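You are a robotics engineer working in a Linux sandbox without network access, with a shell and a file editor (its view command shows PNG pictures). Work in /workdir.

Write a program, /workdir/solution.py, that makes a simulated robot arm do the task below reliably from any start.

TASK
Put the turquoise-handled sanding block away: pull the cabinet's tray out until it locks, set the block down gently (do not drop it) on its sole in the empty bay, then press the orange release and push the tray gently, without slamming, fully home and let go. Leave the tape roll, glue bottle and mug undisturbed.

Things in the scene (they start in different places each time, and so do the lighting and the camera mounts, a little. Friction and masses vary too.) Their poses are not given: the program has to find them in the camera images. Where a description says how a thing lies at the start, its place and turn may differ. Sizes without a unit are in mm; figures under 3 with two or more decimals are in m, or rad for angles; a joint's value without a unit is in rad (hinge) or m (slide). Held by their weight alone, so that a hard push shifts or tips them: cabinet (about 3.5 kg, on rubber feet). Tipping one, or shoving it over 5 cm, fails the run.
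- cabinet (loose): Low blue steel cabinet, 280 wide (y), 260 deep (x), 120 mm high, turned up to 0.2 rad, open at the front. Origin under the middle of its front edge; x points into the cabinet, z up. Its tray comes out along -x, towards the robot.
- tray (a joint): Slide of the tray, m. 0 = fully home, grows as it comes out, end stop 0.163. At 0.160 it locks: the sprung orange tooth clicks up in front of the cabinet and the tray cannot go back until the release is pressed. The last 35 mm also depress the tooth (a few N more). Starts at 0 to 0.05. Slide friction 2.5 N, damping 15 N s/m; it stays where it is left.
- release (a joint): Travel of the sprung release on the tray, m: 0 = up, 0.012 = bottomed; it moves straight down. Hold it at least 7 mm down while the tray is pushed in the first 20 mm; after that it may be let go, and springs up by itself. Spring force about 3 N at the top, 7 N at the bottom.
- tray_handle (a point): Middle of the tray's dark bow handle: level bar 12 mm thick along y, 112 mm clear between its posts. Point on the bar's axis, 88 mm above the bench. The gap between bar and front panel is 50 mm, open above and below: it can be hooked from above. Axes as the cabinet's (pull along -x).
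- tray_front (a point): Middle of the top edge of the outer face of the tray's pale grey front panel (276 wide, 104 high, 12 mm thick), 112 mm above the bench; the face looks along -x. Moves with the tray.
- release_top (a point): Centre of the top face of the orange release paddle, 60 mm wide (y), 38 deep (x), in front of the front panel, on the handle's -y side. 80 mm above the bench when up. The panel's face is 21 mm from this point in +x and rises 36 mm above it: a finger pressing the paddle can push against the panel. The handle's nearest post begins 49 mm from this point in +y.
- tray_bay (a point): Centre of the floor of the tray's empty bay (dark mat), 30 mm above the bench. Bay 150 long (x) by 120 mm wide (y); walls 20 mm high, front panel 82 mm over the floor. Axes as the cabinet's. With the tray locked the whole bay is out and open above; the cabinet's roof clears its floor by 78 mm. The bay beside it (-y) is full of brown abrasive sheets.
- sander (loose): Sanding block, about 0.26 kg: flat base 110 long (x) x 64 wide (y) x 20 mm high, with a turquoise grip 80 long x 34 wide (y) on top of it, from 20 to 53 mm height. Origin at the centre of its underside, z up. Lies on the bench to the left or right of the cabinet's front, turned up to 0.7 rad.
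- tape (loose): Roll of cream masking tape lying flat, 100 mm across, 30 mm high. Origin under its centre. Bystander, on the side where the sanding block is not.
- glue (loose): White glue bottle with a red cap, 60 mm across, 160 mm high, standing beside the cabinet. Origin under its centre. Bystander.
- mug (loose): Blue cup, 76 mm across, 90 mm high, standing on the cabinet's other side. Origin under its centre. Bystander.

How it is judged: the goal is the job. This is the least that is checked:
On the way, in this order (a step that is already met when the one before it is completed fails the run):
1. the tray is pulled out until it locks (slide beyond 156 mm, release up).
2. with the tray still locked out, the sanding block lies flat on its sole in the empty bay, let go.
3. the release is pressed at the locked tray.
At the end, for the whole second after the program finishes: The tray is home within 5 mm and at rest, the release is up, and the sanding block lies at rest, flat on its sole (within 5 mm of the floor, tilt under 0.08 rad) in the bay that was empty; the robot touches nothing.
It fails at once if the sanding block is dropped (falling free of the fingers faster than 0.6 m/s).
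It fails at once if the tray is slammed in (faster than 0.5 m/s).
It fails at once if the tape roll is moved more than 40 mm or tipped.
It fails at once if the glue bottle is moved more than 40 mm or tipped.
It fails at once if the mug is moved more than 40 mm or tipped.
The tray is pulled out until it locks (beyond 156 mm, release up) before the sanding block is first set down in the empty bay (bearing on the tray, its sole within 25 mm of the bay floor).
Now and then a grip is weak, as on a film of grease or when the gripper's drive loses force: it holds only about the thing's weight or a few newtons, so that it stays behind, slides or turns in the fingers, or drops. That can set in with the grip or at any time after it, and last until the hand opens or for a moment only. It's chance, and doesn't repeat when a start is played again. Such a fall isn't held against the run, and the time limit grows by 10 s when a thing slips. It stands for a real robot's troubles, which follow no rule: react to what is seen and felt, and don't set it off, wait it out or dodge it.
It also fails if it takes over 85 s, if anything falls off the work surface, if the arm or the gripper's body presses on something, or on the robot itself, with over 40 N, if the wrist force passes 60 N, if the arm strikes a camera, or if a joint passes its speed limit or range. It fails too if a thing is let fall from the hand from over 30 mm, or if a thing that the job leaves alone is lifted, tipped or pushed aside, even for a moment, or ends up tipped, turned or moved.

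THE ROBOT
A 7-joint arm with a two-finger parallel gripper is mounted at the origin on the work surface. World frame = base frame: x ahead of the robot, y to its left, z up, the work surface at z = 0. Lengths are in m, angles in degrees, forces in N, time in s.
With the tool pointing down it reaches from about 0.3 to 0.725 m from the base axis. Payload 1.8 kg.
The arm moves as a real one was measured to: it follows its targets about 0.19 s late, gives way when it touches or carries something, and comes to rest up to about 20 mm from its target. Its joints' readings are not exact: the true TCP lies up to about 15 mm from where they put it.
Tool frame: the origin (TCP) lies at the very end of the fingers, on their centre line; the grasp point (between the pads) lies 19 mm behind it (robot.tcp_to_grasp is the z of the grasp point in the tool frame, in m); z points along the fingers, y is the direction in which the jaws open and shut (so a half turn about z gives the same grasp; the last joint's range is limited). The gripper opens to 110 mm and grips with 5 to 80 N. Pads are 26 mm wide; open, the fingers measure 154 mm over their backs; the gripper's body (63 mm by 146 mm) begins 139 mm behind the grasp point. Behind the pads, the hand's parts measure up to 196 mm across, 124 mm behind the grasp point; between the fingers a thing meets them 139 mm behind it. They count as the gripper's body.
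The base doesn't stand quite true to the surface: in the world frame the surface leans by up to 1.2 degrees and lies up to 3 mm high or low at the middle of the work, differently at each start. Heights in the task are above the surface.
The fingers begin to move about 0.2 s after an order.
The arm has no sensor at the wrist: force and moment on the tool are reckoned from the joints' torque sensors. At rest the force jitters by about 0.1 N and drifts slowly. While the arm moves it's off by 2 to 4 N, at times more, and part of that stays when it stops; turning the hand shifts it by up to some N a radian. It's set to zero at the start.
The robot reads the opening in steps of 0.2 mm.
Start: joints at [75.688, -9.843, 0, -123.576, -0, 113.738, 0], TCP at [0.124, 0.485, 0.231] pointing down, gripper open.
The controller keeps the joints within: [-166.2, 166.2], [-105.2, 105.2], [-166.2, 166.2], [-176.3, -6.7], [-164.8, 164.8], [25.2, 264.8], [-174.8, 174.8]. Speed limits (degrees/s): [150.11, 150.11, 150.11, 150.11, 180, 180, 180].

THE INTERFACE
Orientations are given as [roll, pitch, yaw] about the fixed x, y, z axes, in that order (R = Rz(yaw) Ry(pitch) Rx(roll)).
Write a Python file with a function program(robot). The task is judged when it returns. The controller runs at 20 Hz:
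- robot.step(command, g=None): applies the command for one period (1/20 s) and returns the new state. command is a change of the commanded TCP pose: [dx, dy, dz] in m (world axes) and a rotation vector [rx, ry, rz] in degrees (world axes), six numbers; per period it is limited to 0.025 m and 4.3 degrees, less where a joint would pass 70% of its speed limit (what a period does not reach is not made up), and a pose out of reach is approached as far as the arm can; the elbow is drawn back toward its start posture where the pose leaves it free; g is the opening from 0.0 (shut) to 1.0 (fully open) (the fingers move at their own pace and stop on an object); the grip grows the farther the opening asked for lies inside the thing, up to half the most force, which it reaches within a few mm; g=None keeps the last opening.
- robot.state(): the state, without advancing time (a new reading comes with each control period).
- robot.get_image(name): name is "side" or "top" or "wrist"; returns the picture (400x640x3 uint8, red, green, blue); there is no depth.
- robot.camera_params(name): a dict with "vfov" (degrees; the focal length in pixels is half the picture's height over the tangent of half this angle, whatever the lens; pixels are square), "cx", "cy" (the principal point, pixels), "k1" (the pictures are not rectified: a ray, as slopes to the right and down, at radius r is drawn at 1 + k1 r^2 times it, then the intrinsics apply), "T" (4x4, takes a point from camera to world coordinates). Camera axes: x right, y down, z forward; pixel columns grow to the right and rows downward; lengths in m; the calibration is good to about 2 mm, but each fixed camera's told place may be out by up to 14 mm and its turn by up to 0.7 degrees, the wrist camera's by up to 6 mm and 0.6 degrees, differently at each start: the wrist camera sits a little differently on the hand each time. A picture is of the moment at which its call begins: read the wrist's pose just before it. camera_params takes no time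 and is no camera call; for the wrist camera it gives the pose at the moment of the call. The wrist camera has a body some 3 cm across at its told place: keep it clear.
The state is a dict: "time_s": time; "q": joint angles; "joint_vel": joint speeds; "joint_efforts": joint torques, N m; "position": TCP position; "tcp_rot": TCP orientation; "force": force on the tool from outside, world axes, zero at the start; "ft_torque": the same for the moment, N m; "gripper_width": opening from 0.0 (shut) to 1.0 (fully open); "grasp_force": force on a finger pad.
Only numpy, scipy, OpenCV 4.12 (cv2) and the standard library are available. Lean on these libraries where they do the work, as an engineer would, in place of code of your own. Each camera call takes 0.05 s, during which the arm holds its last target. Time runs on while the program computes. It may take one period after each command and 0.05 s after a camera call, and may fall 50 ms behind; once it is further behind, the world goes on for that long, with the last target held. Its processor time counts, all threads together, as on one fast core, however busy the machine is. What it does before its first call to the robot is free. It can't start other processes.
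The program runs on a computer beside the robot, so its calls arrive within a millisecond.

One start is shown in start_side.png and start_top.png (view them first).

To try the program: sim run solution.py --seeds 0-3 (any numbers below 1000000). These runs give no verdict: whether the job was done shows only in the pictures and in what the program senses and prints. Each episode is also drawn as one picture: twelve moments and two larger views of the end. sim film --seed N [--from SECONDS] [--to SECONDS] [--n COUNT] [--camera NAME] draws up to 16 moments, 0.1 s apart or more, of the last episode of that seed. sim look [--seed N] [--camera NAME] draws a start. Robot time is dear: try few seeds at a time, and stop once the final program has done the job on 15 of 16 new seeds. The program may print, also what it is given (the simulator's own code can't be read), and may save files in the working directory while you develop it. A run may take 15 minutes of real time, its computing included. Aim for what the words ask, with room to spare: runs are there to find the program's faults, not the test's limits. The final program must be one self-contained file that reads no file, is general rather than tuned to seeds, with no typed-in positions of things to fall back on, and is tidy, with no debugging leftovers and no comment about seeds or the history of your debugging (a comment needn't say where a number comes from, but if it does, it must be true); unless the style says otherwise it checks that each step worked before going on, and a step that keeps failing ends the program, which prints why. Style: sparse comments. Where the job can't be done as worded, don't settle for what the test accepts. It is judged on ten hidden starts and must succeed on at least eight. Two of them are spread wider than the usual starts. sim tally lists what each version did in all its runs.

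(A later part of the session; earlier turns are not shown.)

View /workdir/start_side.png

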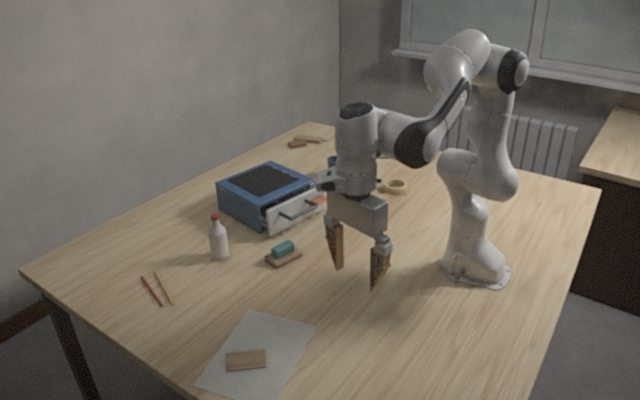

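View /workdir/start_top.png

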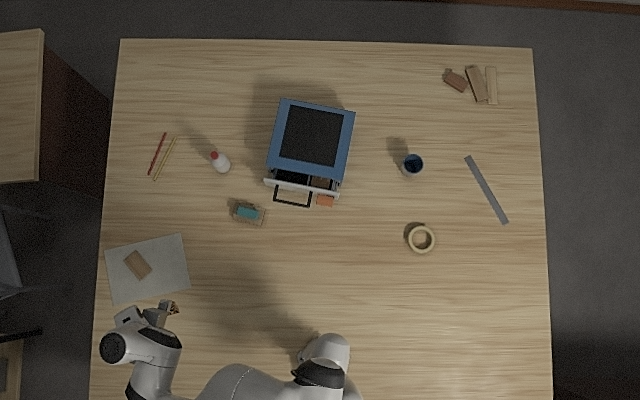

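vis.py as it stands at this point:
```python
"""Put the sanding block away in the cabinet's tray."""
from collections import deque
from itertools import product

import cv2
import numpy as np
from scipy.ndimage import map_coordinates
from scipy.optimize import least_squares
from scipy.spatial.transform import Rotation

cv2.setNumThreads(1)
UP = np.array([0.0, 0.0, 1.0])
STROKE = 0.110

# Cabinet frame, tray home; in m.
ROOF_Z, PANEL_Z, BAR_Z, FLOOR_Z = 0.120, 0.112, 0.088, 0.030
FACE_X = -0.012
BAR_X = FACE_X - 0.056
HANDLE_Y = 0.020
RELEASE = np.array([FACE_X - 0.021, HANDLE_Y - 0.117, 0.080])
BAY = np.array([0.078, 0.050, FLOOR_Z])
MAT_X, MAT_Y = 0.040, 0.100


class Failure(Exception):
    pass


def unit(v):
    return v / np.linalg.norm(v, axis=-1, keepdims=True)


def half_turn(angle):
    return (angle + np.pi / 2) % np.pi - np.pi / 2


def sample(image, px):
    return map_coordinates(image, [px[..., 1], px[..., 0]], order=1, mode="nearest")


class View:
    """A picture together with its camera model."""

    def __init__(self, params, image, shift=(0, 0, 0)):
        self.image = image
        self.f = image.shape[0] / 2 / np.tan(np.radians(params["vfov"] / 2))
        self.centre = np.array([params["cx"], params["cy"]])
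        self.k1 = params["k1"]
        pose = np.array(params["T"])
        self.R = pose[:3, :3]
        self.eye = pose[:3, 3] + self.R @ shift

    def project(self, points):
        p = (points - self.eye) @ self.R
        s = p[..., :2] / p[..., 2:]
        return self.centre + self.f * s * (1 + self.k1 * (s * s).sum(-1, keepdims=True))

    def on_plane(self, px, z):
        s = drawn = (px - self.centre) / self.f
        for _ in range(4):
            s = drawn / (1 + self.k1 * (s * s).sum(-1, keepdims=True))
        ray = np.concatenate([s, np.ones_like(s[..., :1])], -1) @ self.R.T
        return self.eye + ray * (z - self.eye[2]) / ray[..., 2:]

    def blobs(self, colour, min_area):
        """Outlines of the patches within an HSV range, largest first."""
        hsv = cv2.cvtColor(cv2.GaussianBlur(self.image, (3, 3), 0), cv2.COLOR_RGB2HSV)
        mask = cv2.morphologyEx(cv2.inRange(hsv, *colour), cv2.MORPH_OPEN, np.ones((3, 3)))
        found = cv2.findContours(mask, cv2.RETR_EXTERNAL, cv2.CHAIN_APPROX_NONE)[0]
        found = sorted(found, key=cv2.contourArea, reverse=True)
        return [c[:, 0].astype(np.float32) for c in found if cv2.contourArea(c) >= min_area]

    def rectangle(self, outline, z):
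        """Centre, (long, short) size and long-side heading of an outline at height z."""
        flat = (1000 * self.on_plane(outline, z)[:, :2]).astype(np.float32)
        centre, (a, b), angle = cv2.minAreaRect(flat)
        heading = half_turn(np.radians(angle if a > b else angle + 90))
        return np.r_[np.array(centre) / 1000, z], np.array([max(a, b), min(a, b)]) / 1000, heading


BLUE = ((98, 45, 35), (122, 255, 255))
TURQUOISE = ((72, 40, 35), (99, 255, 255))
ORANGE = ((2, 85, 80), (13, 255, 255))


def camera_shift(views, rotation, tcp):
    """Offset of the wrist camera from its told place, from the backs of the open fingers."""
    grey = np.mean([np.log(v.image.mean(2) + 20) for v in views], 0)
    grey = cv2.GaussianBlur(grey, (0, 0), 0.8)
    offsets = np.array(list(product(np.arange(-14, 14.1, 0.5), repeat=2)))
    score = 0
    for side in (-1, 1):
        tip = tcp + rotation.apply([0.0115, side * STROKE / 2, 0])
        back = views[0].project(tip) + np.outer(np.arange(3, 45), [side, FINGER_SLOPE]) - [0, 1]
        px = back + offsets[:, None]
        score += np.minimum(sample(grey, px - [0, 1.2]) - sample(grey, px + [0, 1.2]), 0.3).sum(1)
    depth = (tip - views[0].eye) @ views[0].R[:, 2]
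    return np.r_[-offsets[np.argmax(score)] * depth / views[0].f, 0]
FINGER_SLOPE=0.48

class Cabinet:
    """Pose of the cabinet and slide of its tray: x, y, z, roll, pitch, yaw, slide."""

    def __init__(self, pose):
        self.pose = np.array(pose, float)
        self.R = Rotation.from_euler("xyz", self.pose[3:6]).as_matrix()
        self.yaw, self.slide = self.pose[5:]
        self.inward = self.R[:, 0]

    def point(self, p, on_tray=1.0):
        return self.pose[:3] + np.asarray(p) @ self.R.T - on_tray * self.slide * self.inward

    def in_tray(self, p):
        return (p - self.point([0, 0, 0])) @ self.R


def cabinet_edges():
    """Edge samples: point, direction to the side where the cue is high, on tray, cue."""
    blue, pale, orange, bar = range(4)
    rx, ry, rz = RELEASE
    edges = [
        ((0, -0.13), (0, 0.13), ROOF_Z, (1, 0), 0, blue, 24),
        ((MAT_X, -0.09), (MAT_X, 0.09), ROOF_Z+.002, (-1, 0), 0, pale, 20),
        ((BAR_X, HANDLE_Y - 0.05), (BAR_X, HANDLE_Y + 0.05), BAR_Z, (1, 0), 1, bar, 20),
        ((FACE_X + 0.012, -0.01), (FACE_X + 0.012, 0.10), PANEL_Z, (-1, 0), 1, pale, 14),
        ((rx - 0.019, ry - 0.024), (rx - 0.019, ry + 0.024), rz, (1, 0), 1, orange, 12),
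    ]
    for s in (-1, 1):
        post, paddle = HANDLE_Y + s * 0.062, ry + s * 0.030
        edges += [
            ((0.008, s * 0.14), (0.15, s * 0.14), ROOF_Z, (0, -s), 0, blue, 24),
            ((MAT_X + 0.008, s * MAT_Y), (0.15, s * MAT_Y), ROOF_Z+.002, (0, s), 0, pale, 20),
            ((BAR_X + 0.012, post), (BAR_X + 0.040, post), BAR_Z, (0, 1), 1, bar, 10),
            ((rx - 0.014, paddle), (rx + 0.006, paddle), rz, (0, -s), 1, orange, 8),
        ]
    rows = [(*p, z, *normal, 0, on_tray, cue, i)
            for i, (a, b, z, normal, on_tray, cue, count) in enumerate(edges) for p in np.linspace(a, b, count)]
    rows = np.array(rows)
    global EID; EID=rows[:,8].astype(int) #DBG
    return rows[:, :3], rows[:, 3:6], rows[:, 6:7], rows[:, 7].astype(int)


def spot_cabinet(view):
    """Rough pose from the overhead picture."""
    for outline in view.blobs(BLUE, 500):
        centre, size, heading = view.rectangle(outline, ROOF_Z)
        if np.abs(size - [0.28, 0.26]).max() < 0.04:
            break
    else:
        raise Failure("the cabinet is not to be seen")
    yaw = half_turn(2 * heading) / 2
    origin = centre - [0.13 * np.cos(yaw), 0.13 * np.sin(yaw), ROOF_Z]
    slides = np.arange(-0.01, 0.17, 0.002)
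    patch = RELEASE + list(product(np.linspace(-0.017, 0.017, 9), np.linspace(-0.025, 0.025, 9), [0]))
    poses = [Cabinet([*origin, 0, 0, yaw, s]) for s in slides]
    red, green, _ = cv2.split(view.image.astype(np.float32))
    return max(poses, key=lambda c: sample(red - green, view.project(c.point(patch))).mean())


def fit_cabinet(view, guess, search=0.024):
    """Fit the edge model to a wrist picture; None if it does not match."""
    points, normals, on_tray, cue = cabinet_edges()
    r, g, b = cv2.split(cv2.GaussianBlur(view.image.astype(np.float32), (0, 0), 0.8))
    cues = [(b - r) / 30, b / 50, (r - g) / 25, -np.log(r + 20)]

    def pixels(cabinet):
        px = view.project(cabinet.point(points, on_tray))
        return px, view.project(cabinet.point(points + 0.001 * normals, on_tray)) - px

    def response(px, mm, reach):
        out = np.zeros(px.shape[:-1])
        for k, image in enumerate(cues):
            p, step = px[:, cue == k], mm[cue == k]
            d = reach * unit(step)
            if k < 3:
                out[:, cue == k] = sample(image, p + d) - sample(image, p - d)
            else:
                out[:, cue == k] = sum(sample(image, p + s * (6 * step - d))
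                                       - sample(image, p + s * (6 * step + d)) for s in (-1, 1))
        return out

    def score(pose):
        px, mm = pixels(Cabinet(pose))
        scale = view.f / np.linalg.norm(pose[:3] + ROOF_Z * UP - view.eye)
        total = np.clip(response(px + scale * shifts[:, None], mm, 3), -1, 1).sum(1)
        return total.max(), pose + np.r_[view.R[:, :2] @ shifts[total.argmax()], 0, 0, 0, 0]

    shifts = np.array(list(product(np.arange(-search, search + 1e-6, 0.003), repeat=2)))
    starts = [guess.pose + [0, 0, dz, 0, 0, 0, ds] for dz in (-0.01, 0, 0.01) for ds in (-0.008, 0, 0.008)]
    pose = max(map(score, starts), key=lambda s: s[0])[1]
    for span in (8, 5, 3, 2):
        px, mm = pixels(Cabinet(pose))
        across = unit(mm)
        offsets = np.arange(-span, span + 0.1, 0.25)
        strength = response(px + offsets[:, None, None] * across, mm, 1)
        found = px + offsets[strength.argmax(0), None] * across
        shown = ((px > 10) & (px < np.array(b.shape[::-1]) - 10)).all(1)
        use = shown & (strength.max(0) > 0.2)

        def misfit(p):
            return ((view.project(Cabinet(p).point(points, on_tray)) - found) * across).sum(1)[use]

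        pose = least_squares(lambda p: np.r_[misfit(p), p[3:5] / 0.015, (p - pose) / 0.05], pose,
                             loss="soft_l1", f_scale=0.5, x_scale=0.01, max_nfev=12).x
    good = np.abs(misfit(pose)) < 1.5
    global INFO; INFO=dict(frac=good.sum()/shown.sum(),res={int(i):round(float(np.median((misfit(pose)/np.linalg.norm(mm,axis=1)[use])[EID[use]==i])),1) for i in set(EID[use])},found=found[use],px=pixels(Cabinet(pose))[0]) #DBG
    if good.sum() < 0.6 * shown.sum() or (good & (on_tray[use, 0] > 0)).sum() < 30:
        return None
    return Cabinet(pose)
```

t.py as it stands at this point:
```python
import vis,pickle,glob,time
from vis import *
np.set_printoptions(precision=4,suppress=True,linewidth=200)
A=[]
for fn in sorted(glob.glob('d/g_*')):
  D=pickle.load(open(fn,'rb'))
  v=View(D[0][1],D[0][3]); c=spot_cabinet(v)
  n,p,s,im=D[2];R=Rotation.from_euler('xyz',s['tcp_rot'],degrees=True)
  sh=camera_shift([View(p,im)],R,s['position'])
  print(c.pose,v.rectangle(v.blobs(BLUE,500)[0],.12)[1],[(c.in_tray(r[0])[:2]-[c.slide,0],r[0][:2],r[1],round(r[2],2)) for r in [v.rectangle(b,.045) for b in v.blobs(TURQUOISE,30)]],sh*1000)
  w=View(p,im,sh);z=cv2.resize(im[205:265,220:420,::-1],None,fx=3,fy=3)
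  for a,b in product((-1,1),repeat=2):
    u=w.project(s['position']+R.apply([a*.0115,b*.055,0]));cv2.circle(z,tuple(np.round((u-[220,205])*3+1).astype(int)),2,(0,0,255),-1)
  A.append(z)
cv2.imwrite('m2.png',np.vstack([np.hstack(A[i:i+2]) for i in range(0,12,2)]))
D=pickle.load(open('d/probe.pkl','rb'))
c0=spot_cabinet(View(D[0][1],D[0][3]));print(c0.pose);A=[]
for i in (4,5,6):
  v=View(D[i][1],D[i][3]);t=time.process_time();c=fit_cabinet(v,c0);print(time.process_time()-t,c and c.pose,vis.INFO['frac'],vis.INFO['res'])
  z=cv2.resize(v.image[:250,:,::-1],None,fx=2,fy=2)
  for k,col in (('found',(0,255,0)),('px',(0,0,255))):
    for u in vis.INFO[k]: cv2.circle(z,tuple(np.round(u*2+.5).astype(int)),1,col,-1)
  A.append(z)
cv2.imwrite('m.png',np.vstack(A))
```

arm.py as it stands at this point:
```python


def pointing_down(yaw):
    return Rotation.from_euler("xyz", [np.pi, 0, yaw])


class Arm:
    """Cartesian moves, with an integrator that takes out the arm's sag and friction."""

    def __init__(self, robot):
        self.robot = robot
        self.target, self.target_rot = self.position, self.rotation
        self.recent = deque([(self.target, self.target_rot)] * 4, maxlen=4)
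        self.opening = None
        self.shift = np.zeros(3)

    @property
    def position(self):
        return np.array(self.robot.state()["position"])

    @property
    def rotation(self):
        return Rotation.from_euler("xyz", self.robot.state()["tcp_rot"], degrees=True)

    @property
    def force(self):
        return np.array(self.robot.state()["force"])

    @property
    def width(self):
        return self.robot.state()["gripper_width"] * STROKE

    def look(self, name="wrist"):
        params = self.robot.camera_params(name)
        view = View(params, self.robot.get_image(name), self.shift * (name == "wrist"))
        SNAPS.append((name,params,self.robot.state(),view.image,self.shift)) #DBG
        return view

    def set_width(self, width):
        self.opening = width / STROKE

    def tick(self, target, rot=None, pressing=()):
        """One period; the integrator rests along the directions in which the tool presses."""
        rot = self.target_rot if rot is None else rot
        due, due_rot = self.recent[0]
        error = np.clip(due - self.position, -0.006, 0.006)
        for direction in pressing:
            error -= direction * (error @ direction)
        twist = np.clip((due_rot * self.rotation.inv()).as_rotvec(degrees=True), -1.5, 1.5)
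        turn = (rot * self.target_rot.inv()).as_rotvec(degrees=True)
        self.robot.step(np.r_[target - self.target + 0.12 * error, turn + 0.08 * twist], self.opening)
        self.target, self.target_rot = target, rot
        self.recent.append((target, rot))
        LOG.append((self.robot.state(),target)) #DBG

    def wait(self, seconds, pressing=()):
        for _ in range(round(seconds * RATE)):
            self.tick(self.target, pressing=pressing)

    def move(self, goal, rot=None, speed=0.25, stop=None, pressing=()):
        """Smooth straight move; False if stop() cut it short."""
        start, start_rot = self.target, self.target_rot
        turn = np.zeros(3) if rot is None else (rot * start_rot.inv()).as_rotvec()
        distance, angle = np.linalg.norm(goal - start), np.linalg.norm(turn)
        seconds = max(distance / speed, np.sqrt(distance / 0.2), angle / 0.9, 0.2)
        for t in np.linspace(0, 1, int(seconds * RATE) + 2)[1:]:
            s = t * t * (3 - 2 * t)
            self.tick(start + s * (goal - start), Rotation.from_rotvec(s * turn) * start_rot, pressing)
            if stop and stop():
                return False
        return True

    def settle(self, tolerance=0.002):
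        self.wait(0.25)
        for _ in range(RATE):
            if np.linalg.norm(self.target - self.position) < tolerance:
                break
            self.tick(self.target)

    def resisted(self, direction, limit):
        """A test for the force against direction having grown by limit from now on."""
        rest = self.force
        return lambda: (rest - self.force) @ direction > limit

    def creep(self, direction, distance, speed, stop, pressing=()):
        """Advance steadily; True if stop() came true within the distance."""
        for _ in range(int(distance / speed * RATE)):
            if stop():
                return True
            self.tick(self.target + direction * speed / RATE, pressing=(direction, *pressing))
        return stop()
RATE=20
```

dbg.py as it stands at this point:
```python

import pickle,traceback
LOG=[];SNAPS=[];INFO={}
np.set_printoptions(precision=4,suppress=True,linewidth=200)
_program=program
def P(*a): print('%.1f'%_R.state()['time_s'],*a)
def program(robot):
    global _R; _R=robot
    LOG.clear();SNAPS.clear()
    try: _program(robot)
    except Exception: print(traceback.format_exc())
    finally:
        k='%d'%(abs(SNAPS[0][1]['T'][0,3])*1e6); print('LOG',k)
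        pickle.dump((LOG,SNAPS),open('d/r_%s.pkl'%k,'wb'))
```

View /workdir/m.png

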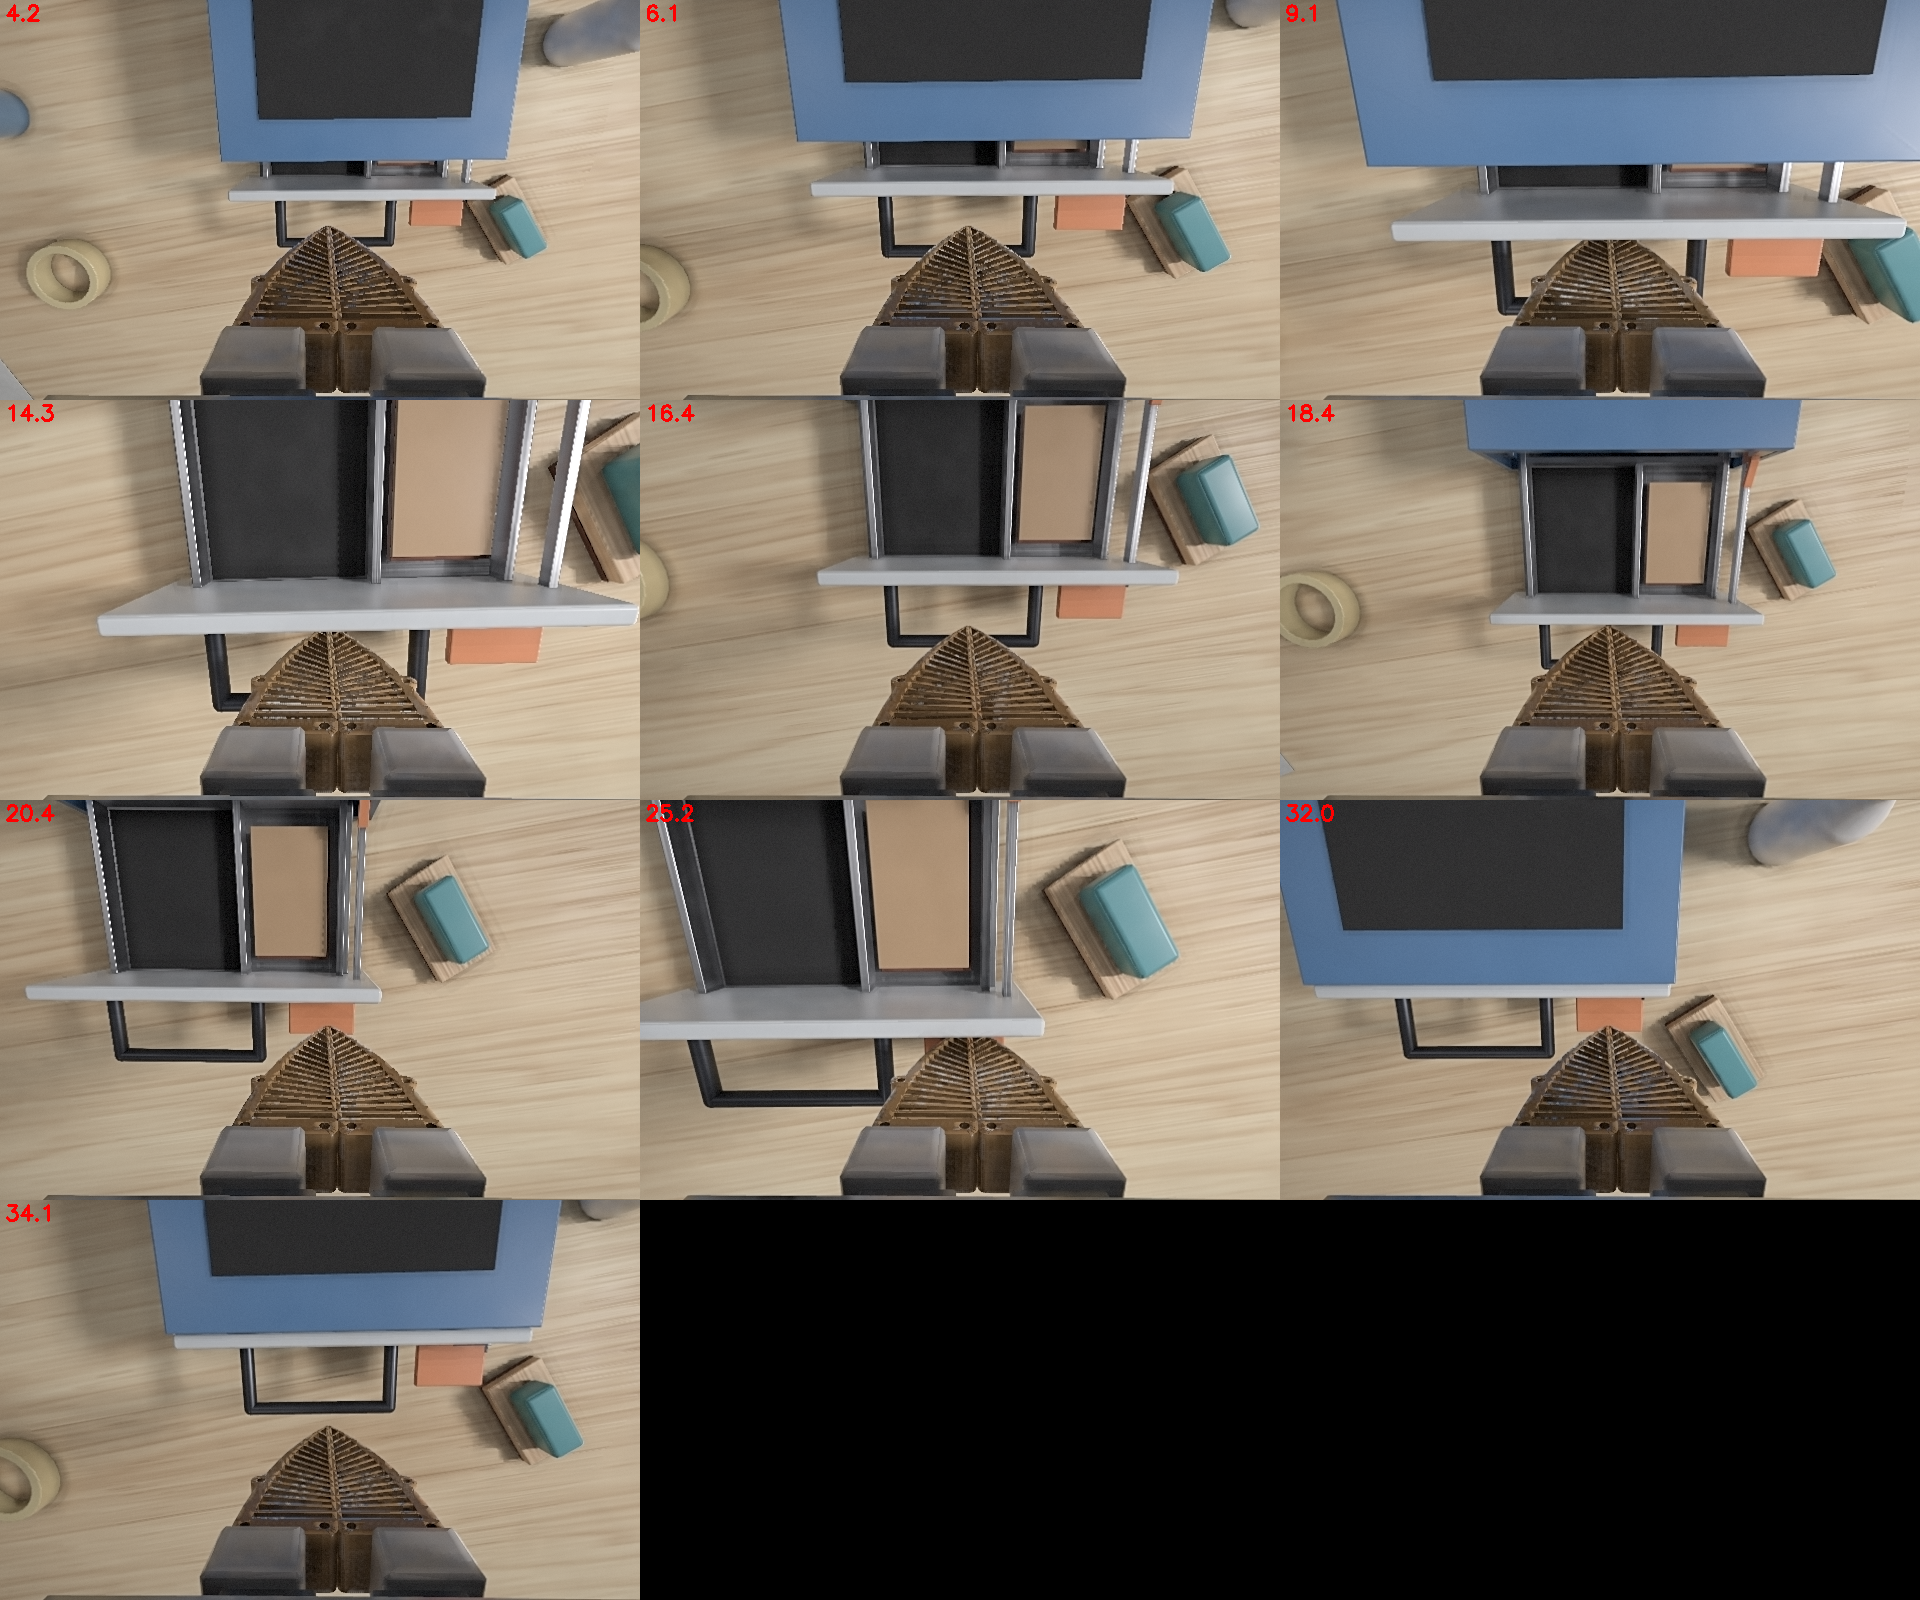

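```bash
cd /workdir; mv d/r_304356.pkl d/pull1.pkl; python3 - <<'E'
s=open('vis.py').read()
s=s.replace("((FACE_X + 0.012, -0.01), (FACE_X + 0.012, 0.10), PANEL_Z, (-1, 0), 1, pale, 14),","((FACE_X, -0.13), (FACE_X, 0.13), PANEL_Z, (1, 0), 1, blue, 30),")
s=s.replace("ROOF_Z+.002","MAT_Z").replace("MAT_X, MAT_Y = 0.040, 0.100","MAT_X, MAT_Y, MAT_Z = 0.040, 0.100, 0.122")
s=s.replace("""        shown = ((px > 10) & (px < np.array(b.shape[::-1]) - 10)).all(1)
""","""        shown = view.shows(px)
""")
s=s.replace("shift=(0, 0, 0)):","shift=(0, 0, 0), fingertips=()):").replace("""self.R @ shift
""","""self.R @ shift
        self.fingertips = [self.project(tip) for tip in fingertips]

    def shows(self, px):
        \"\"\"Which pixels lie inside the frame and clear of the fingers.\"\"\"
        clear = ((px > 6) & (px < np.array(self.image.shape[1::-1]) - 7)).all(-1)
        for u, v in self.fingertips:
            clear &= px[..., 1] < v - 5 + 0.45 * np.abs(px[..., 0] - u)
        return clear
""")
s=s.replace("found=found[use],","found=found[use],use=use,across=across[use],")
open('vis.py','w').write(s)
E
cat > cal.py <<'E'
import vis,pickle,glob,time,sys
from vis import *
np.set_printoptions(precision=4,suppress=True,linewidth=200)
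def mk(s):
  st=s[2];R=Rotation.from_euler('xyz',st['tcp_rot'],degrees=True)
  return View(s[1],s[3],s[4],[st['position']+R.apply([.0115,k*st['gripper_width']*.055,0]) for k in (-1,1)])
if __name__=='__main__':
  L,S=pickle.load(open('d/pull1.pkl','rb'))
  S=[s for s in S if s[2]['time_s']>1]; sh=S[0][4]
  D=pickle.load(open('d/probe.pkl','rb'))
  items=[(S[0],0),(S[1],0),(S[2],0),(S[8],1),(S[9],1)]+[((*D[i],sh),0) for i in (4,5)]
  obs=[]
  for s,k in items:
    v=mk(s);c=fit_cabinet(v,Cabinet([.59,-.1,0,0,0,-.177,[.032,0][k]]));print(c.pose,vis.INFO['res']);obs.append((v,c.pose,dict(vis.INFO),k))
  def res(x):
    vis.MAT_X,vis.MAT_Y,vis.MAT_Z,vis.HANDLE_Y,vis.FACE_X,vis.BAR_X=x[:6];vis.RELEASE=np.r_[x[6:8],.08]
    P,N,T,C=cabinet_edges();out=[]
    for i,(v,_,I,k) in enumerate(obs):
      c=Cabinet([*x[11+6*i:17+6*i],[x[8],0][k]])
      px=v.project(c.point(P,T))+np.outer((C==0)|(C==2),x[9:11]*1000)
      out+=[((px[I['use']]-I['found'])*I['across']).sum(1)]
    return np.concatenate(out)
  x0=np.r_[.04,.1,.122,.02,-.012,-.068,-.033,-.097,.032,0,0,np.concatenate([o[1][:6] for o in obs])]
  r=least_squares(res,x0,loss='soft_l1',f_scale=.4,x_scale=.01);print(r.x[:11]);print(r.x[11:].reshape(-1,6),np.median(abs(r.fun)))
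  v=mk(S[5]);c=fit_cabinet(v,Cabinet([.59,-.1,0,0,0,-.177,.15]));print(c.pose,vis.INFO['res'])
  A=[]
  for z in (.03,.05):
    g=np.stack(np.meshgrid(np.arange(.2,-.1,-.0005),np.arange(.16,-.16,-.0005),[z],indexing='ij'),-1)[:,:,0]
    px=v.project(c.point(g)).astype('f4');im=cv2.remap(v.image[...,::-1],px[...,0],px[...,1],cv2.INTER_CUBIC)
    im[::40,::4]=(0,255,0);im[::4,::40]=(0,255,0);im[400]=im[:,320,None][0]=(0,0,255);im[:,320]=(0,0,255);A.append(im)
  cv2.imwrite('m.png',np.hstack(A))
E
python3 cal.py
```

View /workdir/m.png

```text
[ 0.5906 -0.1035 -0.0034 -0.0018 -0.0372 -0.1827  0.0317] {0: -0.0, 1: 0.3, 2: 1.7, 3: -0.3, 4: 0.1, 5: 0.9, 6: -0.2, 7: -1.7, 8: -0.7, 9: -0.9, 10: -0.4, 11: -2.3, 12: 1.2}
[ 0.5935 -0.1009 -0.005  -0.0171 -0.055  -0.1727  0.0322] {0: 0.1, 1: 0.0, 3: -0.4, 4: 0.8, 5: 1.1, 6: -0.4, 7: -1.8, 8: -1.2, 9: -0.1, 10: 0.1, 12: 1.7}
[ 0.5898 -0.0945 -0.0061 -0.0127 -0.014  -0.1643  0.0321] {0: 0.3, 1: 0.3, 3: 0.1, 4: -0.1, 7: -0.4, 8: 0.1, 9: -0.1, 10: -0.1, 12: 1.4}
[ 0.5855 -0.0993 -0.0053 -0.0021  0.0032 -0.173   0.0004] {0: -0.0, 1: 0.1, 2: 0.1, 3: -0.1, 4: -0.7, 5: 0.4, 6: 0.1, 8: -2.4, 9: -0.9, 10: 0.0, 11: -2.4, 12: 2.2}
[ 0.5888 -0.1014 -0.0033 -0.0203 -0.0193 -0.1714  0.0006] {0: 0.0, 1: -0.0, 2: 0.8, 3: -0.2, 4: -0.4, 5: 0.4, 6: -0.4, 7: -2.5, 8: -2.5, 9: -0.3, 10: 0.0, 12: 2.5}
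[ 0.5916 -0.1033  0.0036 -0.0036 -0.0488 -0.1808  0.0293] {0: -0.4, 1: -0.2, 2: 0.3, 3: -0.6, 4: 0.0, 5: 0.3, 6: -0.4, 7: -0.0, 8: -0.9, 9: -1.9, 11: -0.3, 12: 0.9}
[ 0.5921 -0.099   0.0026 -0.0051 -0.0407 -0.1748  0.0299] {0: -0.3, 1: -0.4, 2: 0.8, 3: -0.5, 4: -0.0, 5: 1.2, 6: -0.4, 7: -0.1, 8: -0.7, 9: -1.6, 10: 1.6, 11: -0.5, 12: 1.7}
[ 0.041   0.1004  0.1216  0.023  -0.0123 -0.0671 -0.0325 -0.0933  0.0304  0.0001 -0.0015]
[[ 0.586  -0.1041 -0.0015 -0.0118 -0.0113 -0.1764]
 [ 0.5879 -0.1003 -0.0028 -0.0168 -0.0185 -0.1708]
 [ 0.5875 -0.0957 -0.0034 -0.0093 -0.0054 -0.1679]
 [ 0.5841 -0.1007 -0.004  -0.0162  0.0049 -0.1685]
 [ 0.5859 -0.101  -0.0023 -0.0187 -0.0037 -0.1703]
 [ 0.588  -0.1079 -0.0006 -0.0292 -0.0231 -0.1807]
 [ 0.5888 -0.1022  0.0003 -0.0214 -0.022  -0.1721]] 0.25628140350086404
[ 0.5904 -0.1041 -0.0025 -0.0074 -0.0393 -0.1742  0.1517] {0: -0.2, 3: 0.0, 4: -0.1, 5: 0.1, 7: 0.3, 8: -0.3, 9: -0.2, 11: -2.3, 12: -0.2}
```

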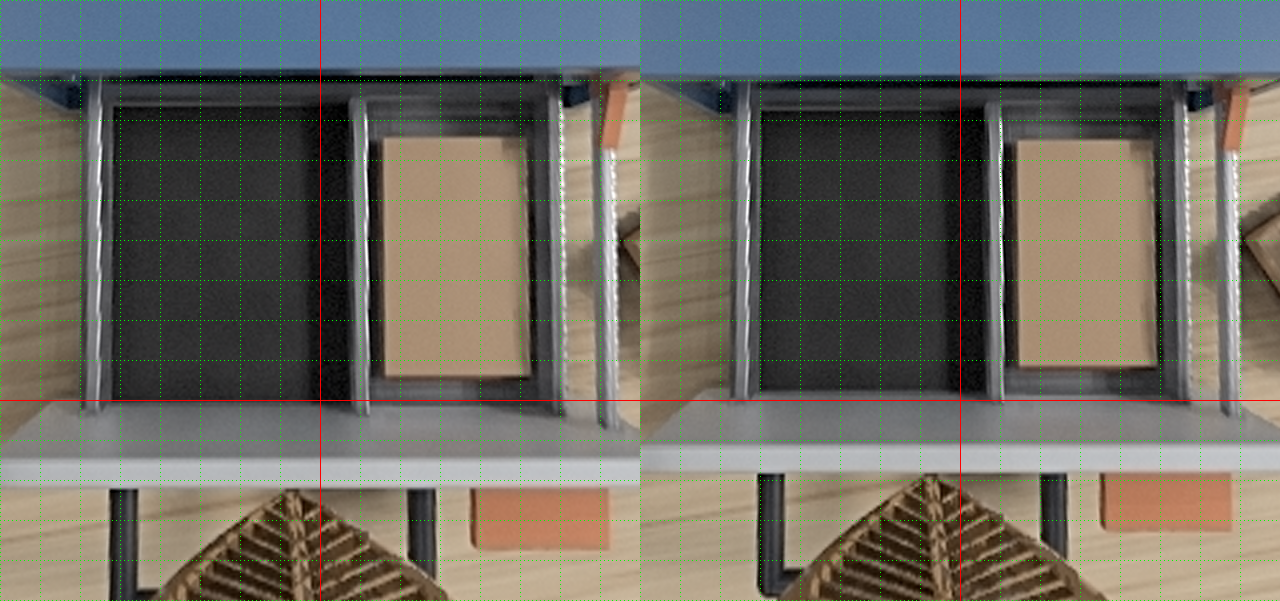

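```bash
cd /workdir; python3 - <<'E'
s=open('vis.py').read()
s=s.replace("HANDLE_Y = 0.020","HANDLE_Y = 0.023").replace("[0.078, 0.050, FLOOR_Z]","[0.075, 0.044, FLOOR_Z]")
s=s.replace("0.040, 0.100, 0.122","0.040, 0.100, 0.121\nHOOK = np.array([FACE_X - 0.025, HANDLE_Y, BAR_Z - 0.022])\nEND_STOP = 0.163")
s=s.replace("FINGER_SLOPE=0.48\n","\n").replace("STROKE = 0.110\n","RATE = 20\nSTROKE = 0.110\nFINGER_SLOPE = 0.48  # of a finger's back in the wrist picture\n")
s=s.replace("""BLUE = ((98, 45, 35), (122, 255, 255))
TURQUOISE = ((72, 40, 35), (99, 255, 255))
ORANGE = ((2, 85, 80), (13, 255, 255))


""","").replace("\n# Cabinet frame","BLUE = ((98, 45, 35), (122, 255, 255))\nTURQUOISE = ((62, 28, 30), (99, 255, 255))\n\n# Cabinet frame")
s=s.replace("""            ((rx - 0.014, paddle)""","""            ((FACE_X + 0.003, s * 0.138), (FACE_X + 0.010, s * 0.138), PANEL_Z, (0, -s), 1, blue, 8),
            ((rx - 0.014, paddle)""")
s=s.replace("""    if good.sum() < 0.6 * shown.sum() or (good & (on_tray[use, 0] > 0)).sum() < 30:""","""    if good.sum() < 0.55 * shown.sum() or (good & (on_tray[use, 0] > 0)).sum() < 35:""")
s+='''

class Block:
    """Centre of the sanding block's sole, and its heading."""

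    def __init__(self, sole, yaw):
        self.sole, self.yaw = np.array(sole), yaw

    def corners(self, half_length, half_width, heights):
        local = list(product((-half_length, half_length), (-half_width, half_width), heights))
        return self.sole + Rotation.from_euler("z", self.yaw).apply(local)


def find_block(view, z, z_spread):
    """Fit the grip, a rounded box, to a turquoise outline; None if there is no match."""
    angles = np.linspace(0, 2 * np.pi, 48, endpoint=False)
    directions = np.array([np.cos(angles), np.sin(angles)])
    r = 0.005
    for outline in view.blobs(TURQUOISE, 60)[:4]:
        centre, size, heading = view.rectangle(outline, z + 0.045)
        if not (0.05 < size[0] < 0.14 and 0.02 < size[1] < 0.09):
            continue
        extent = (outline @ directions).max(0)

        def misfit(p):
            core = Block(p[:3], p[3]).corners(0.040 - r, 0.017 - r, (0.020 + r, 0.053 - r))
            rounding = r * view.f / ((core - view.eye) @ view.R[:, 2:])
            return np.r_[(view.project(core) @ directions + rounding).max(0) - extent,
                         3 * (p[2] - z) / z_spread]

        fit = least_squares(misfit, [*centre[:2], z, heading], loss="soft_l1", x_scale=0.01, max_nfev=30)
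        P('  block',fit.x,'prior %.4f'%z,'rms %.2f'%fit.fun[:-1].std(),size) #DBG
        if fit.fun[:-1].std() * np.linalg.norm(centre - view.eye) / view.f < 0.005:
            return Block(fit.x[:3], half_turn(fit.x[3]))
    return None


def lies_in_bay(block, cabinet):
    corners = np.abs(cabinet.in_tray(block.corners(0.055, 0.032, [0])) - BAY).max(0)
    P('  in bay',corners,cabinet.in_tray(block.sole)-BAY) #DBG
    return (corners < [0.077, 0.062, 0.012]).all()


def grip_front(view):
    """Picture position of the front end of the grip between the fingers, or None."""
    between = np.mean(view.fingertips, 0)
    for outline in view.blobs(TURQUOISE, 300):
        if np.linalg.norm(outline - between, axis=1).min() < 45:
            return outline[outline[:, 1] < outline[:, 1].min() + 8].mean(0)
    return None
'''
open('vis.py','w').write(s)
E
cat > arm.py <<'E'


def pointing_down(yaw):
    return Rotation.from_euler("xyz", [np.pi, 0, yaw])


class Arm:
    """Cartesian moves, with a PI loop that takes out the arm's sag and friction."""

    def __init__(self, robot):
        self.robot = robot
        self.target, self.target_rot = self.position, self.rotation
        self.sent = deque([(self.target, self.target_rot)] * 5, maxlen=5)
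        self.trail = deque([self.position] * 8, maxlen=8)
        self.error = np.zeros(3)
        self.rest_force = self.force
        self.opening = None
        self.camera_shift = np.zeros(3)

    @property
    def position(self):
        return np.array(self.robot.state()["position"])

    @property
    def rotation(self):
        return Rotation.from_euler("xyz", self.robot.state()["tcp_rot"], degrees=True)

    @property
    def force(self):
        return np.array(self.robot.state()["force"])

    @property
    def pad_force(self):
        """Force on both fingers together; unlike the wrist force it holds up in motion."""
        return 2 * self.robot.state()["grasp_force"]

    @property
    def width(self):
        return self.robot.state()["gripper_width"] * STROKE

    def look(self):
        tips = self.position + self.rotation.apply([[0.0115, s * self.width / 2, 0] for s in (-1, 1)])
        params = self.robot.camera_params("wrist")
        return View(params, self.robot.get_image("wrist"), self.camera_shift, tips)

    def overview(self, name="top"):
        return View(self.robot.camera_params(name), self.robot.get_image(name))

    def set_width(self, width):
        self.opening = width / STROKE

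    def tare(self):
        self.rest_force = self.force

    def resistance(self, direction):
        return (self.rest_force - self.force) @ direction

    def stalled(self, direction):
        return (self.trail[-1] - self.trail[0]) @ direction < 0.0008

    def tick(self, target, rot=None, pressing=None, give=0.0):
        """One period. The loop rests along `pressing` and yields to other forces by `give` m/N."""
        rot = self.target_rot if rot is None else rot
        due, due_rot = self.sent[0]
        error = np.clip(due - self.position + give * (self.force - self.rest_force), -0.008, 0.008)
        moving = np.linalg.norm(target - due) > 0.015 and pressing is None
        trim = 0.6 * (error - self.error) + (0.04 if moving else 0.16) * error
        if pressing is not None:
            trim -= pressing * (trim @ pressing)
        twist = np.clip((due_rot * self.rotation.inv()).as_rotvec(degrees=True), -1.5, 1.5)
        turn = (rot * self.target_rot.inv()).as_rotvec(degrees=True)
        self.robot.step(np.r_[target - self.target + trim, turn + 0.05 * twist], self.opening)
        self.target, self.target_rot, self.error = target, rot, error
        self.sent.append((target, rot))
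        self.trail.append(self.position)
        LOG.append((self.robot.state(),target)) #DBG

    def wait(self, seconds, **contact):
        for _ in range(round(seconds * RATE)):
            self.tick(self.target, **contact)

    def move(self, goal, yaw=None, speed=0.25, bulge=0.0, stop=None, **contact):
        """Smooth move, bowed by the vector `bulge`; False if stop() cut it short."""
        start, start_rot = self.target, self.target_rot
        turn = np.zeros(3) if yaw is None else (pointing_down(yaw) * start_rot.inv()).as_rotvec()
        distance, angle = np.linalg.norm(goal - start), np.linalg.norm(turn)
        seconds = max(distance / speed, np.sqrt(distance / 0.16), angle / 0.9, 0.2)
        for t in np.linspace(0, 1, int(seconds * RATE) + 2)[1:]:
            s = t * t * (3 - 2 * t)
            self.tick(start + s * (goal - start) + 4 * s * (1 - s) * bulge,
                      Rotation.from_rotvec(s * turn) * start_rot, **contact)
            if stop and stop():
                return False
        return True

    def rise(self, z):
        self.move(np.r_[self.target[:2], max(z, self.target[2])])

    def settle(self, tolerance=0.0025):
        self.wait(0.3)
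        for _ in range(RATE):
            if np.linalg.norm(self.target - self.position) < tolerance:
                break
            self.tick(self.target)

    def descend(self, goal):
        """Go down through what should be free space; False if something is in the way."""
        self.tare()
        return self.move(goal, speed=0.06, stop=lambda: self.pad_force > 2 or self.resistance(-UP) > 8)

    def creep(self, direction, distance, speed, stop, give=0.0):
        """Advance steadily; True if stop() came true within the distance."""
        for _ in range(int(distance / speed * RATE)):
            if stop():
                return True
            self.tick(self.target + direction * speed / RATE, pressing=direction, give=give)
        return stop()

    def back_off(self, direction, clearance):
        self.move(self.target + direction * ((self.position - self.target) @ direction - clearance),
                  pressing=direction)
        self.wait(0.2, pressing=direction)
E
cat > job.py <<'E'


class Job:
    def __init__(self, robot):
        self.arm = arm = Arm(robot)
        top = arm.overview()
        self.cabinet = spot_cabinet(top)
        self.block = find_block(top, 0.0, 0.002)
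        if self.block is None:
            raise Failure("the sanding block is not to be seen")
        self.undisturbed = True
        arm.camera_shift = camera_shift([arm.look(), arm.look()], arm.rotation, arm.position)

    def survey(self, spot, search=0.012):
        """Go to a spot in the tray's frame and measure the cabinet from there."""
        for lift in (0.0, 0.03, 0.06):
            self.arm.move(self.cabinet.point(spot) + lift * UP, self.cabinet.yaw)
            self.arm.settle(0.008)
            found = fit_cabinet(self.arm.look(), self.cabinet, search + lift / 2)
            P('  cab',found and found.pose,'%.2f'%INFO['frac']) #DBG
            if found:
                self.cabinet = found
                return
        raise Failure("the wrist camera cannot make out the cabinet")

    def survey_tray(self):
        """Measure from where both the roof's edge and the front panel are in view."""
        self.survey([self.cabinet.slide / 3 - 0.05, HANDLE_Y, 0.19])

    def assume_slide(self, slide):
        self.cabinet = Cabinet([*self.cabinet.pose[:6], np.clip(slide, 0, END_STOP)])

    def slide_at_finger(self, x):
        """The slide at which the fingers stand at x in the tray's frame."""
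        return self.cabinet.slide + x - self.cabinet.in_tray(self.arm.position)[0]

    def open_tray(self):
        arm = self.arm
        arm.set_width(0)
        self.survey([BAR_X, HANDLE_Y, 0.16], search=0.027)
        arm.move(self.cabinet.point(HOOK + 0.06 * UP), self.cabinet.yaw)
        arm.settle()
        if not arm.descend(self.cabinet.point(HOOK)):
            arm.rise(0.16)
            return "the fingers do not get in behind the handle"
        arm.wait(0.3)
        arm.tare()
        out = -self.cabinet.inward

        def slide():
            return self.slide_at_finger(BAR_X + 0.019)

        def at_stop():
            firm = 13 if slide() > END_STOP - 0.006 else 18
            return arm.pad_force > firm and arm.stalled(out) or max(arm.pad_force, arm.resistance(out)) > 21

        P('pull') #DBG
        arm.move(arm.target + out * (END_STOP - slide()), speed=0.07, stop=at_stop, pressing=out, give=0.0015)
        arm.creep(out, 0.08, 0.025, at_stop, give=0.0015)
        P('pulled',slide(),arm.pad_force,arm.force-arm.rest_force) #DBG
        self.assume_slide(slide())
        arm.back_off(out, 0.010)
        arm.rise(0.15)
        self.survey_tray()
        if self.cabinet.slide < 0.159:
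            return "the tray does not come out as far as its lock"

    def search_block(self):
        """Find the block again after it has left the fingers."""
        arm = self.arm
        arm.set_width(STROKE)
        arm.rise(0.2)
        spots = [arm.target[:2] - [0.04, 0]] + [self.cabinet.point([-0.03, y, 0])[:2] for y in (0.2, -0.2)]
        for spot in spots:
            arm.move(np.r_[spot, 0.26], self.cabinet.yaw)
            arm.wait(0.3)
            found = find_block(arm.look(), 0.02, 0.04) or find_block(arm.overview(), 0.02, 0.004)
            if found:
                return found
        raise Failure("the sanding block is lost from sight")

    def pick(self):
        arm = self.arm
        block = self.block or self.search_block()
        self.block = None
        arm.set_width(0.064)
        for height in (0.18, 0.085):
            arm.move(block.sole + height * UP, block.yaw)
            arm.settle(0.006)
            z, spread = (self.cabinet.pose[2], 0.008) if self.undisturbed else (block.sole[2], 0.03)
            seen = find_block(arm.look(), z, spread)
            if seen is None:
                return "the sanding block is not where it was seen"
            block = Block(seen.sole, block.yaw + half_turn(seen.yaw - block.yaw))
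        arm.move(block.sole + 0.07 * UP, block.yaw)
        arm.settle()
        self.undisturbed = False
        if not arm.descend(block.sole + GRASP_Z * UP):
            arm.back_off(-UP, 0.003)
            if arm.position[2] - block.sole[2] > 0.04:
                return "the fingers do not get down beside the grip"
        arm.settle()
        arm.set_width(0)
        arm.wait(0.9)
        P('grasp',arm.width,arm.pad_force,arm.position-block.sole) #DBG
        if abs(arm.width - 0.034) > 0.006:
            self.let_go()
            return "the fingers do not close on the grip; the block may be on its side"
        self.overhang = arm.rotation.inv().apply(block.sole - arm.position)[0]

    def let_go(self):
        self.arm.set_width(0.060)
        self.arm.wait(0.7, pressing=UP)

    def set_down(self, z):
        """Lower the block until it bears, which is expected with the fingertips at height z."""
        arm = self.arm
        arm.tare()
        arm.move(np.r_[arm.target[:2], min(z + 0.018, arm.target[2])], speed=0.09,
                 stop=lambda: arm.resistance(-UP) > 7)
        landed = arm.creep(-UP, 0.05, 0.025, lambda: arm.width < 0.02 or arm.resistance(-UP) > 9
                           or arm.resistance(-UP) > 5 and arm.stalled(-UP))
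        P('down',landed,arm.position[2]-z,arm.resistance(-UP),arm.width) #DBG
        if not landed:
            raise Failure("there is nothing under the sanding block to set it on")
        arm.back_off(-UP, -0.002)
        self.let_go()

    def carry(self):
        arm, cabinet = self.arm, self.cabinet
        start = arm.target
        held_at = grip_front(arm.look())

        def empty():
            return arm.width < 0.025

        def shifted():
            now = grip_front(arm.look())
            P('  hold',held_at,now,arm.width,arm.pad_force) #DBG
            return now is None or held_at is None or np.linalg.norm(now - held_at) > 5

        arm.move(start + 0.02 * UP)
        arm.wait(0.3)
        if empty() or shifted():
            self.set_down(start[2])
            return "the sanding block slips in the fingers"
        place = cabinet.point(BAY + [-self.overhang, 0, GRASP_Z])
        z = cabinet.pose[2] + ROOF_Z + GRASP_Z + 0.025
        # The bow towards the robot keeps the block away from what stands beside the cabinet.
        if (arm.move(np.r_[start[:2], z], stop=empty)
                and arm.move(np.r_[place[:2], z], cabinet.yaw, 0.2, -0.04 * cabinet.inward, stop=empty)):
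            arm.settle(0.004)
        if empty():
            return "the sanding block slips out of the fingers"
        shifted() #DBG
        self.set_down(place[2])

    def stow_block(self):
        trouble = self.pick() or self.carry()
        self.arm.rise(0.16)
        if trouble:
            return trouble
        self.survey_tray()
        self.block = find_block(self.arm.look(), self.cabinet.point(BAY)[2], 0.01)
        if self.block is None or not lies_in_bay(self.block, self.cabinet):
            return "the sanding block does not lie flat in the bay"

    def close_tray(self):
        arm = self.arm
        arm.set_width(0)
        self.survey(RELEASE + [-0.01, 0, 0.065])
        spot = RELEASE - [0.003, 0, 0]
        arm.move(self.cabinet.point(spot + 0.045 * UP))
        arm.settle()
        inward = self.cabinet.inward
        clear = arm.descend(self.cabinet.point(spot + 0.008 * UP))
        arm.wait(0.2)
        arm.tare()
        if not (clear and arm.creep(-UP, 0.035, 0.015, lambda: arm.pad_force > 1.5 or arm.resistance(-UP) > 6)):
            arm.rise(0.16)
            return "the fingers do not find the release"
        # Just short of bottoming: a harder press would rock the cabinet onto its front feet.
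        top = arm.position[2]
        P('touch',self.cabinet.in_tray(arm.position)-RELEASE,arm.pad_force) #DBG
        arm.move(np.r_[arm.target[:2], top - 0.0105], speed=0.015)
        for _ in range(2 * RATE):
            if top - arm.position[2] > 0.009 or arm.pad_force > 7.5:
                break
            arm.tick(arm.target)
        P('pressed',top-arm.position[2],arm.pad_force) #DBG

        def slide():
            return self.slide_at_finger(FACE_X - 0.013)

        def blocked():
            return arm.resistance(inward) > (10 if arm.stalled(inward) else 15)

        free = slide() - 0.035
        if arm.creep(inward, 0.08, 0.03, lambda: slide() < free or blocked()) and not blocked():
            P('unlocked',top-arm.position[2],arm.pad_force) #DBG
            arm.move(arm.target + inward * max(slide() - 0.025, 0) + 0.004 * UP,
                     speed=0.06, stop=blocked, pressing=inward)
            arm.creep(inward, 0.07, 0.02, blocked)
        P('pushed',slide(),top-arm.position[2],arm.pad_force,arm.force-arm.rest_force) #DBG
        self.assume_slide(slide())
        arm.back_off(inward, 0.006)
        arm.move(arm.target + 0.08 * UP - 0.015 * inward)
        self.survey_tray()
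        if self.cabinet.slide > 0.003:
            return "the tray does not go home"


def insist(step, tries):
    """Repeat a step for as long as it returns what went wrong."""
    for _ in range(tries):
        trouble = step()
        if not trouble:
            return
        print(f"{step.__name__}: {trouble}")
    raise Failure(trouble)


def program(robot):
    try:
        job = Job(robot)
        insist(job.open_tray, 3)
        insist(job.stow_block, 4)
        insist(job.close_tray, 3)
        print("Done: the sanding block is in the tray and the tray is home.")
    except Failure as reason:
        print(f"Stopped: {reason}.")
E
sed -i 's/^END_STOP = 0.163/END_STOP = 0.163\n\nGRASP_Z = 0.026  # of the fingertips above the block'"'"'s sole/' vis.py
cat > dbg.py <<'E'

import pickle,traceback
LOG=[];SNAPS=[];INFO={}
np.set_printoptions(precision=4,suppress=True,linewidth=200)
_program=program
def P(*a): print('%.1f'%_R.state()['time_s'],*[round(float(x),4) if isinstance(x,float) else x for x in a])
class Spy:
    def __init__(s,r): s.r=r
    def __getattr__(s,n): return getattr(s.r,n)
    def get_image(s,n):
        p=s.r.camera_params(n);st=s.r.state();im=s.r.get_image(n);SNAPS.append((n,p,st,im,SH[0]));return im
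SH=[np.zeros(3)];_cs=camera_shift
def camera_shift(*a):
    SH[0]=_cs(*a);return SH[0]
def program(robot):
    global _R; _R=robot
    LOG.clear();SNAPS.clear()
    try: _program(Spy(robot))
    except Exception: print(traceback.format_exc())
    finally:
        k='%d'%(abs(SNAPS[0][1]['T'][0,3])*1e6); print('LOG',k)
        pickle.dump((LOG,SNAPS),open('d/r_%s.pkl'%k,'wb'))
E
cat > mk.sh <<'E'
cat vis.py arm.py job.py dbg.py > dev.py; cat vis.py arm.py job.py | grep -v '#DBG' > solution.py
E
sh mk.sh; sim run dev.py --seeds 1-2
```

```text
seed 1: ran (56.72 s, 0.07 s of it while the program computed)
  peaks (forces smoothed over 0.04 s; joint_speed as a share of its limit): {'wrist_N': 16.95, 'joint_speed': 0.47}
  printed:
    0.1   block [ 0.4201 -0.3484 -0.0001  1.004 ] prior 0.0000 rms 0.54 [0.0757 0.0352]
    3.4   cab [ 0.6891 -0.081  -0.0001 -0.0147  0.0081  0.1759  0.0161] 0.81
    6.7 pull
    10.8 pulled 0.1608 13.4987 [14.5429  4.2843 -2.0561]
    13.4   cab [ 0.685  -0.0824 -0.0012 -0.013   0.0105  0.1748  0.1614] 0.86
    15.1   block [ 0.4186 -0.3938 -0.028   0.9962] prior -0.0012 rms 0.32 [0.081  0.0331]
    16.4   block [ 0.4227 -0.3829 -0.0108  1.0167] prior -0.0012 rms 0.37 [0.0816 0.0324]
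    19.7 grasp 0.0617 79.8453 [ 0.0026 -0.0009  0.0215]
    stow_block: the fingers do not close on the grip; the block may be on its side
    23.2   block [ 0.3925 -0.3812 -0.0332  0.5746] prior 0.0200 rms 0.41 [0.0756 0.0314]
    24.4   block [ 0.3983 -0.3818 -0.0198  0.5736] prior -0.0332 rms 0.27 [0.088  0.0364]
    25.5   block [ 0.4012 -0.3799 -0.0121  0.577 ] prior -0.0198 rms 0.37 [0.0887 0.0355]
    28.1 grasp 0.0613 79.9471 [-0.0002 -0.0003  0.0241]
    stow_block: the fingers do not close on the grip; the block may be on its side
    31.4   block [ 0.3951 -0.3816 -0.0319  0.5657] prior 0.0200 rms 0.44 [0.0751 0.0311]
    32.7   block [ 0.3977 -0.3821 -0.0207  0.5782] prior -0.0319 rms 0.26 [0.0881 0.0364]
    33.8   block [ 0.4013 -0.3801 -0.0121  0.5786] prior -0.0207 rms 0.28 [0.0885 0.0363]
    36.4 grasp 0.06 79.9979 [0.0005 0.0003 0.0243]
    stow_block: the fingers do not close on the grip; the block may be on its side
    39.7   block [ 0.3852 -0.379  -0.0333  0.4464] prior 0.0200 rms 0.43 [0.0752 0.0313]
    41.0   block [ 0.3882 -0.3785 -0.0198  0.4554] prior -0.0333 rms 0.24 [0.0883 0.036 ]
    42.1   block [ 0.3919 -0.3764 -0.0115  0.4566] prior -0.0198 rms 0.29 [0.0886 0.0365]
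    45.6 grasp 0.0318 79.9937 [ 0.0018 -0.0013  0.0387]
    46.4   hold [321.     183.1509] [321.0392 182.7647] 0.0318 79.9734
    49.6   hold [321.     183.1509] [321.     182.3208] 0.0318 79.9736
    52.2 down True -0.0006 6.5469 0.0318
    55.4   cab [ 0.685  -0.0825 -0.0004 -0.019   0.007   0.1753  0.1584] 0.84
    55.4   block [ 0.5988 -0.0553  0.0173  0.1776] prior 0.0294 rms 0.39 [0.0793 0.0336]
    55.4   in bay [0.0582 0.0347 0.013 ] [ 0.0031 -0.0025 -0.012 ]
    stow_block: the sanding block does not lie flat in the bay
    Stopped: the sanding block does not lie flat in the bay.
    LOG 320239
seed 2: ran (50.08 s, 0.07 s of it while the program computed)
  peaks (forces smoothed over 0.04 s; joint_speed as a share of its limit): {'wrist_N': 16.74, 'joint_speed': 0.41}
  printed:
    0.1   block [ 0.4705 -0.283  -0.0001  0.3822] prior 0.0000 rms 0.56 [0.0743 0.0341]
    3.2   cab [ 0.5889 -0.1017 -0.0017 -0.0151 -0.015  -0.1717  0.0303] 0.90
    6.3 pull
    10.1 pulled 0.1629 13.5788 [13.0871 -2.0803 -8.4173]
    12.6   cab [ 0.5878 -0.1022 -0.001  -0.007  -0.0173 -0.1724  0.1631] 0.90
    14.2   block [ 0.4422 -0.3029 -0.034   0.4165] prior -0.0010 rms 0.34 [0.0808 0.0328]
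    15.5   block [ 0.4485 -0.2955 -0.0208  0.4211] prior -0.0010 rms 0.37 [0.078  0.0321]
    18.2 grasp 0.0613 79.9993 [-0.0002  0.0008  0.0246]
    stow_block: the fingers do not close on the grip; the block may be on its side
    21.5   block [ 0.439  -0.3083 -0.0372  0.7295] prior 0.0200 rms 0.49 [0.0749 0.0316]
    22.9   block [ 0.4447 -0.3094 -0.0267  0.73  ] prior -0.0372 rms 0.22 [0.0879 0.036 ]
    24.0   block [ 0.4459 -0.3071 -0.0221  0.7367] prior -0.0267 rms 0.37 [0.0876 0.0349]
    27.3 grasp 0.0615 81.0161 [ 0.0008 -0.0008  0.0246]
    stow_block: the fingers do not close on the grip; the block may be on its side
    31.0   block [ 0.4476 -0.3193 -0.0336  1.1681] prior 0.0200 rms 0.44 [0.0743 0.0316]
    32.8   block [ 0.4547 -0.3229 -0.029   1.1593] prior -0.0336 rms 0.28 [0.086  0.0351]
    34.0   block [ 0.4568 -0.3194 -0.0216  1.1645] prior -0.0290 rms 0.33 [0.0886 0.0359]
    36.8 grasp 0.0615 81.1185 [-0.0002  0.0006  0.024 ]
    stow_block: the fingers do not close on the grip; the block may be on its side
    40.9   block [ 0.4385 -0.3168 -0.0351  0.9784] prior 0.0200 rms 0.57 [0.0746 0.032 ]
    42.5   block [ 0.4464 -0.321  -0.0296  0.9624] prior -0.0351 rms 0.29 [0.0859 0.0358]
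    43.6   block [ 0.448  -0.3176 -0.022   0.9704] prior -0.0296 rms 0.37 [0.0891 0.0361]
    47.1 grasp 0.0615 81.449 [ 0.0008 -0.0003  0.0246]
    stow_block: the fingers do not close on the grip; the block may be on its side
    Stopped: the fingers do not close on the grip; the block may be on its side.
    LOG 304356
seed 1 drawn, picture: /workdir/pics/film_28_1.png
seed 2 drawn, picture: /workdir/pics/film_28_2.png
2 run
```

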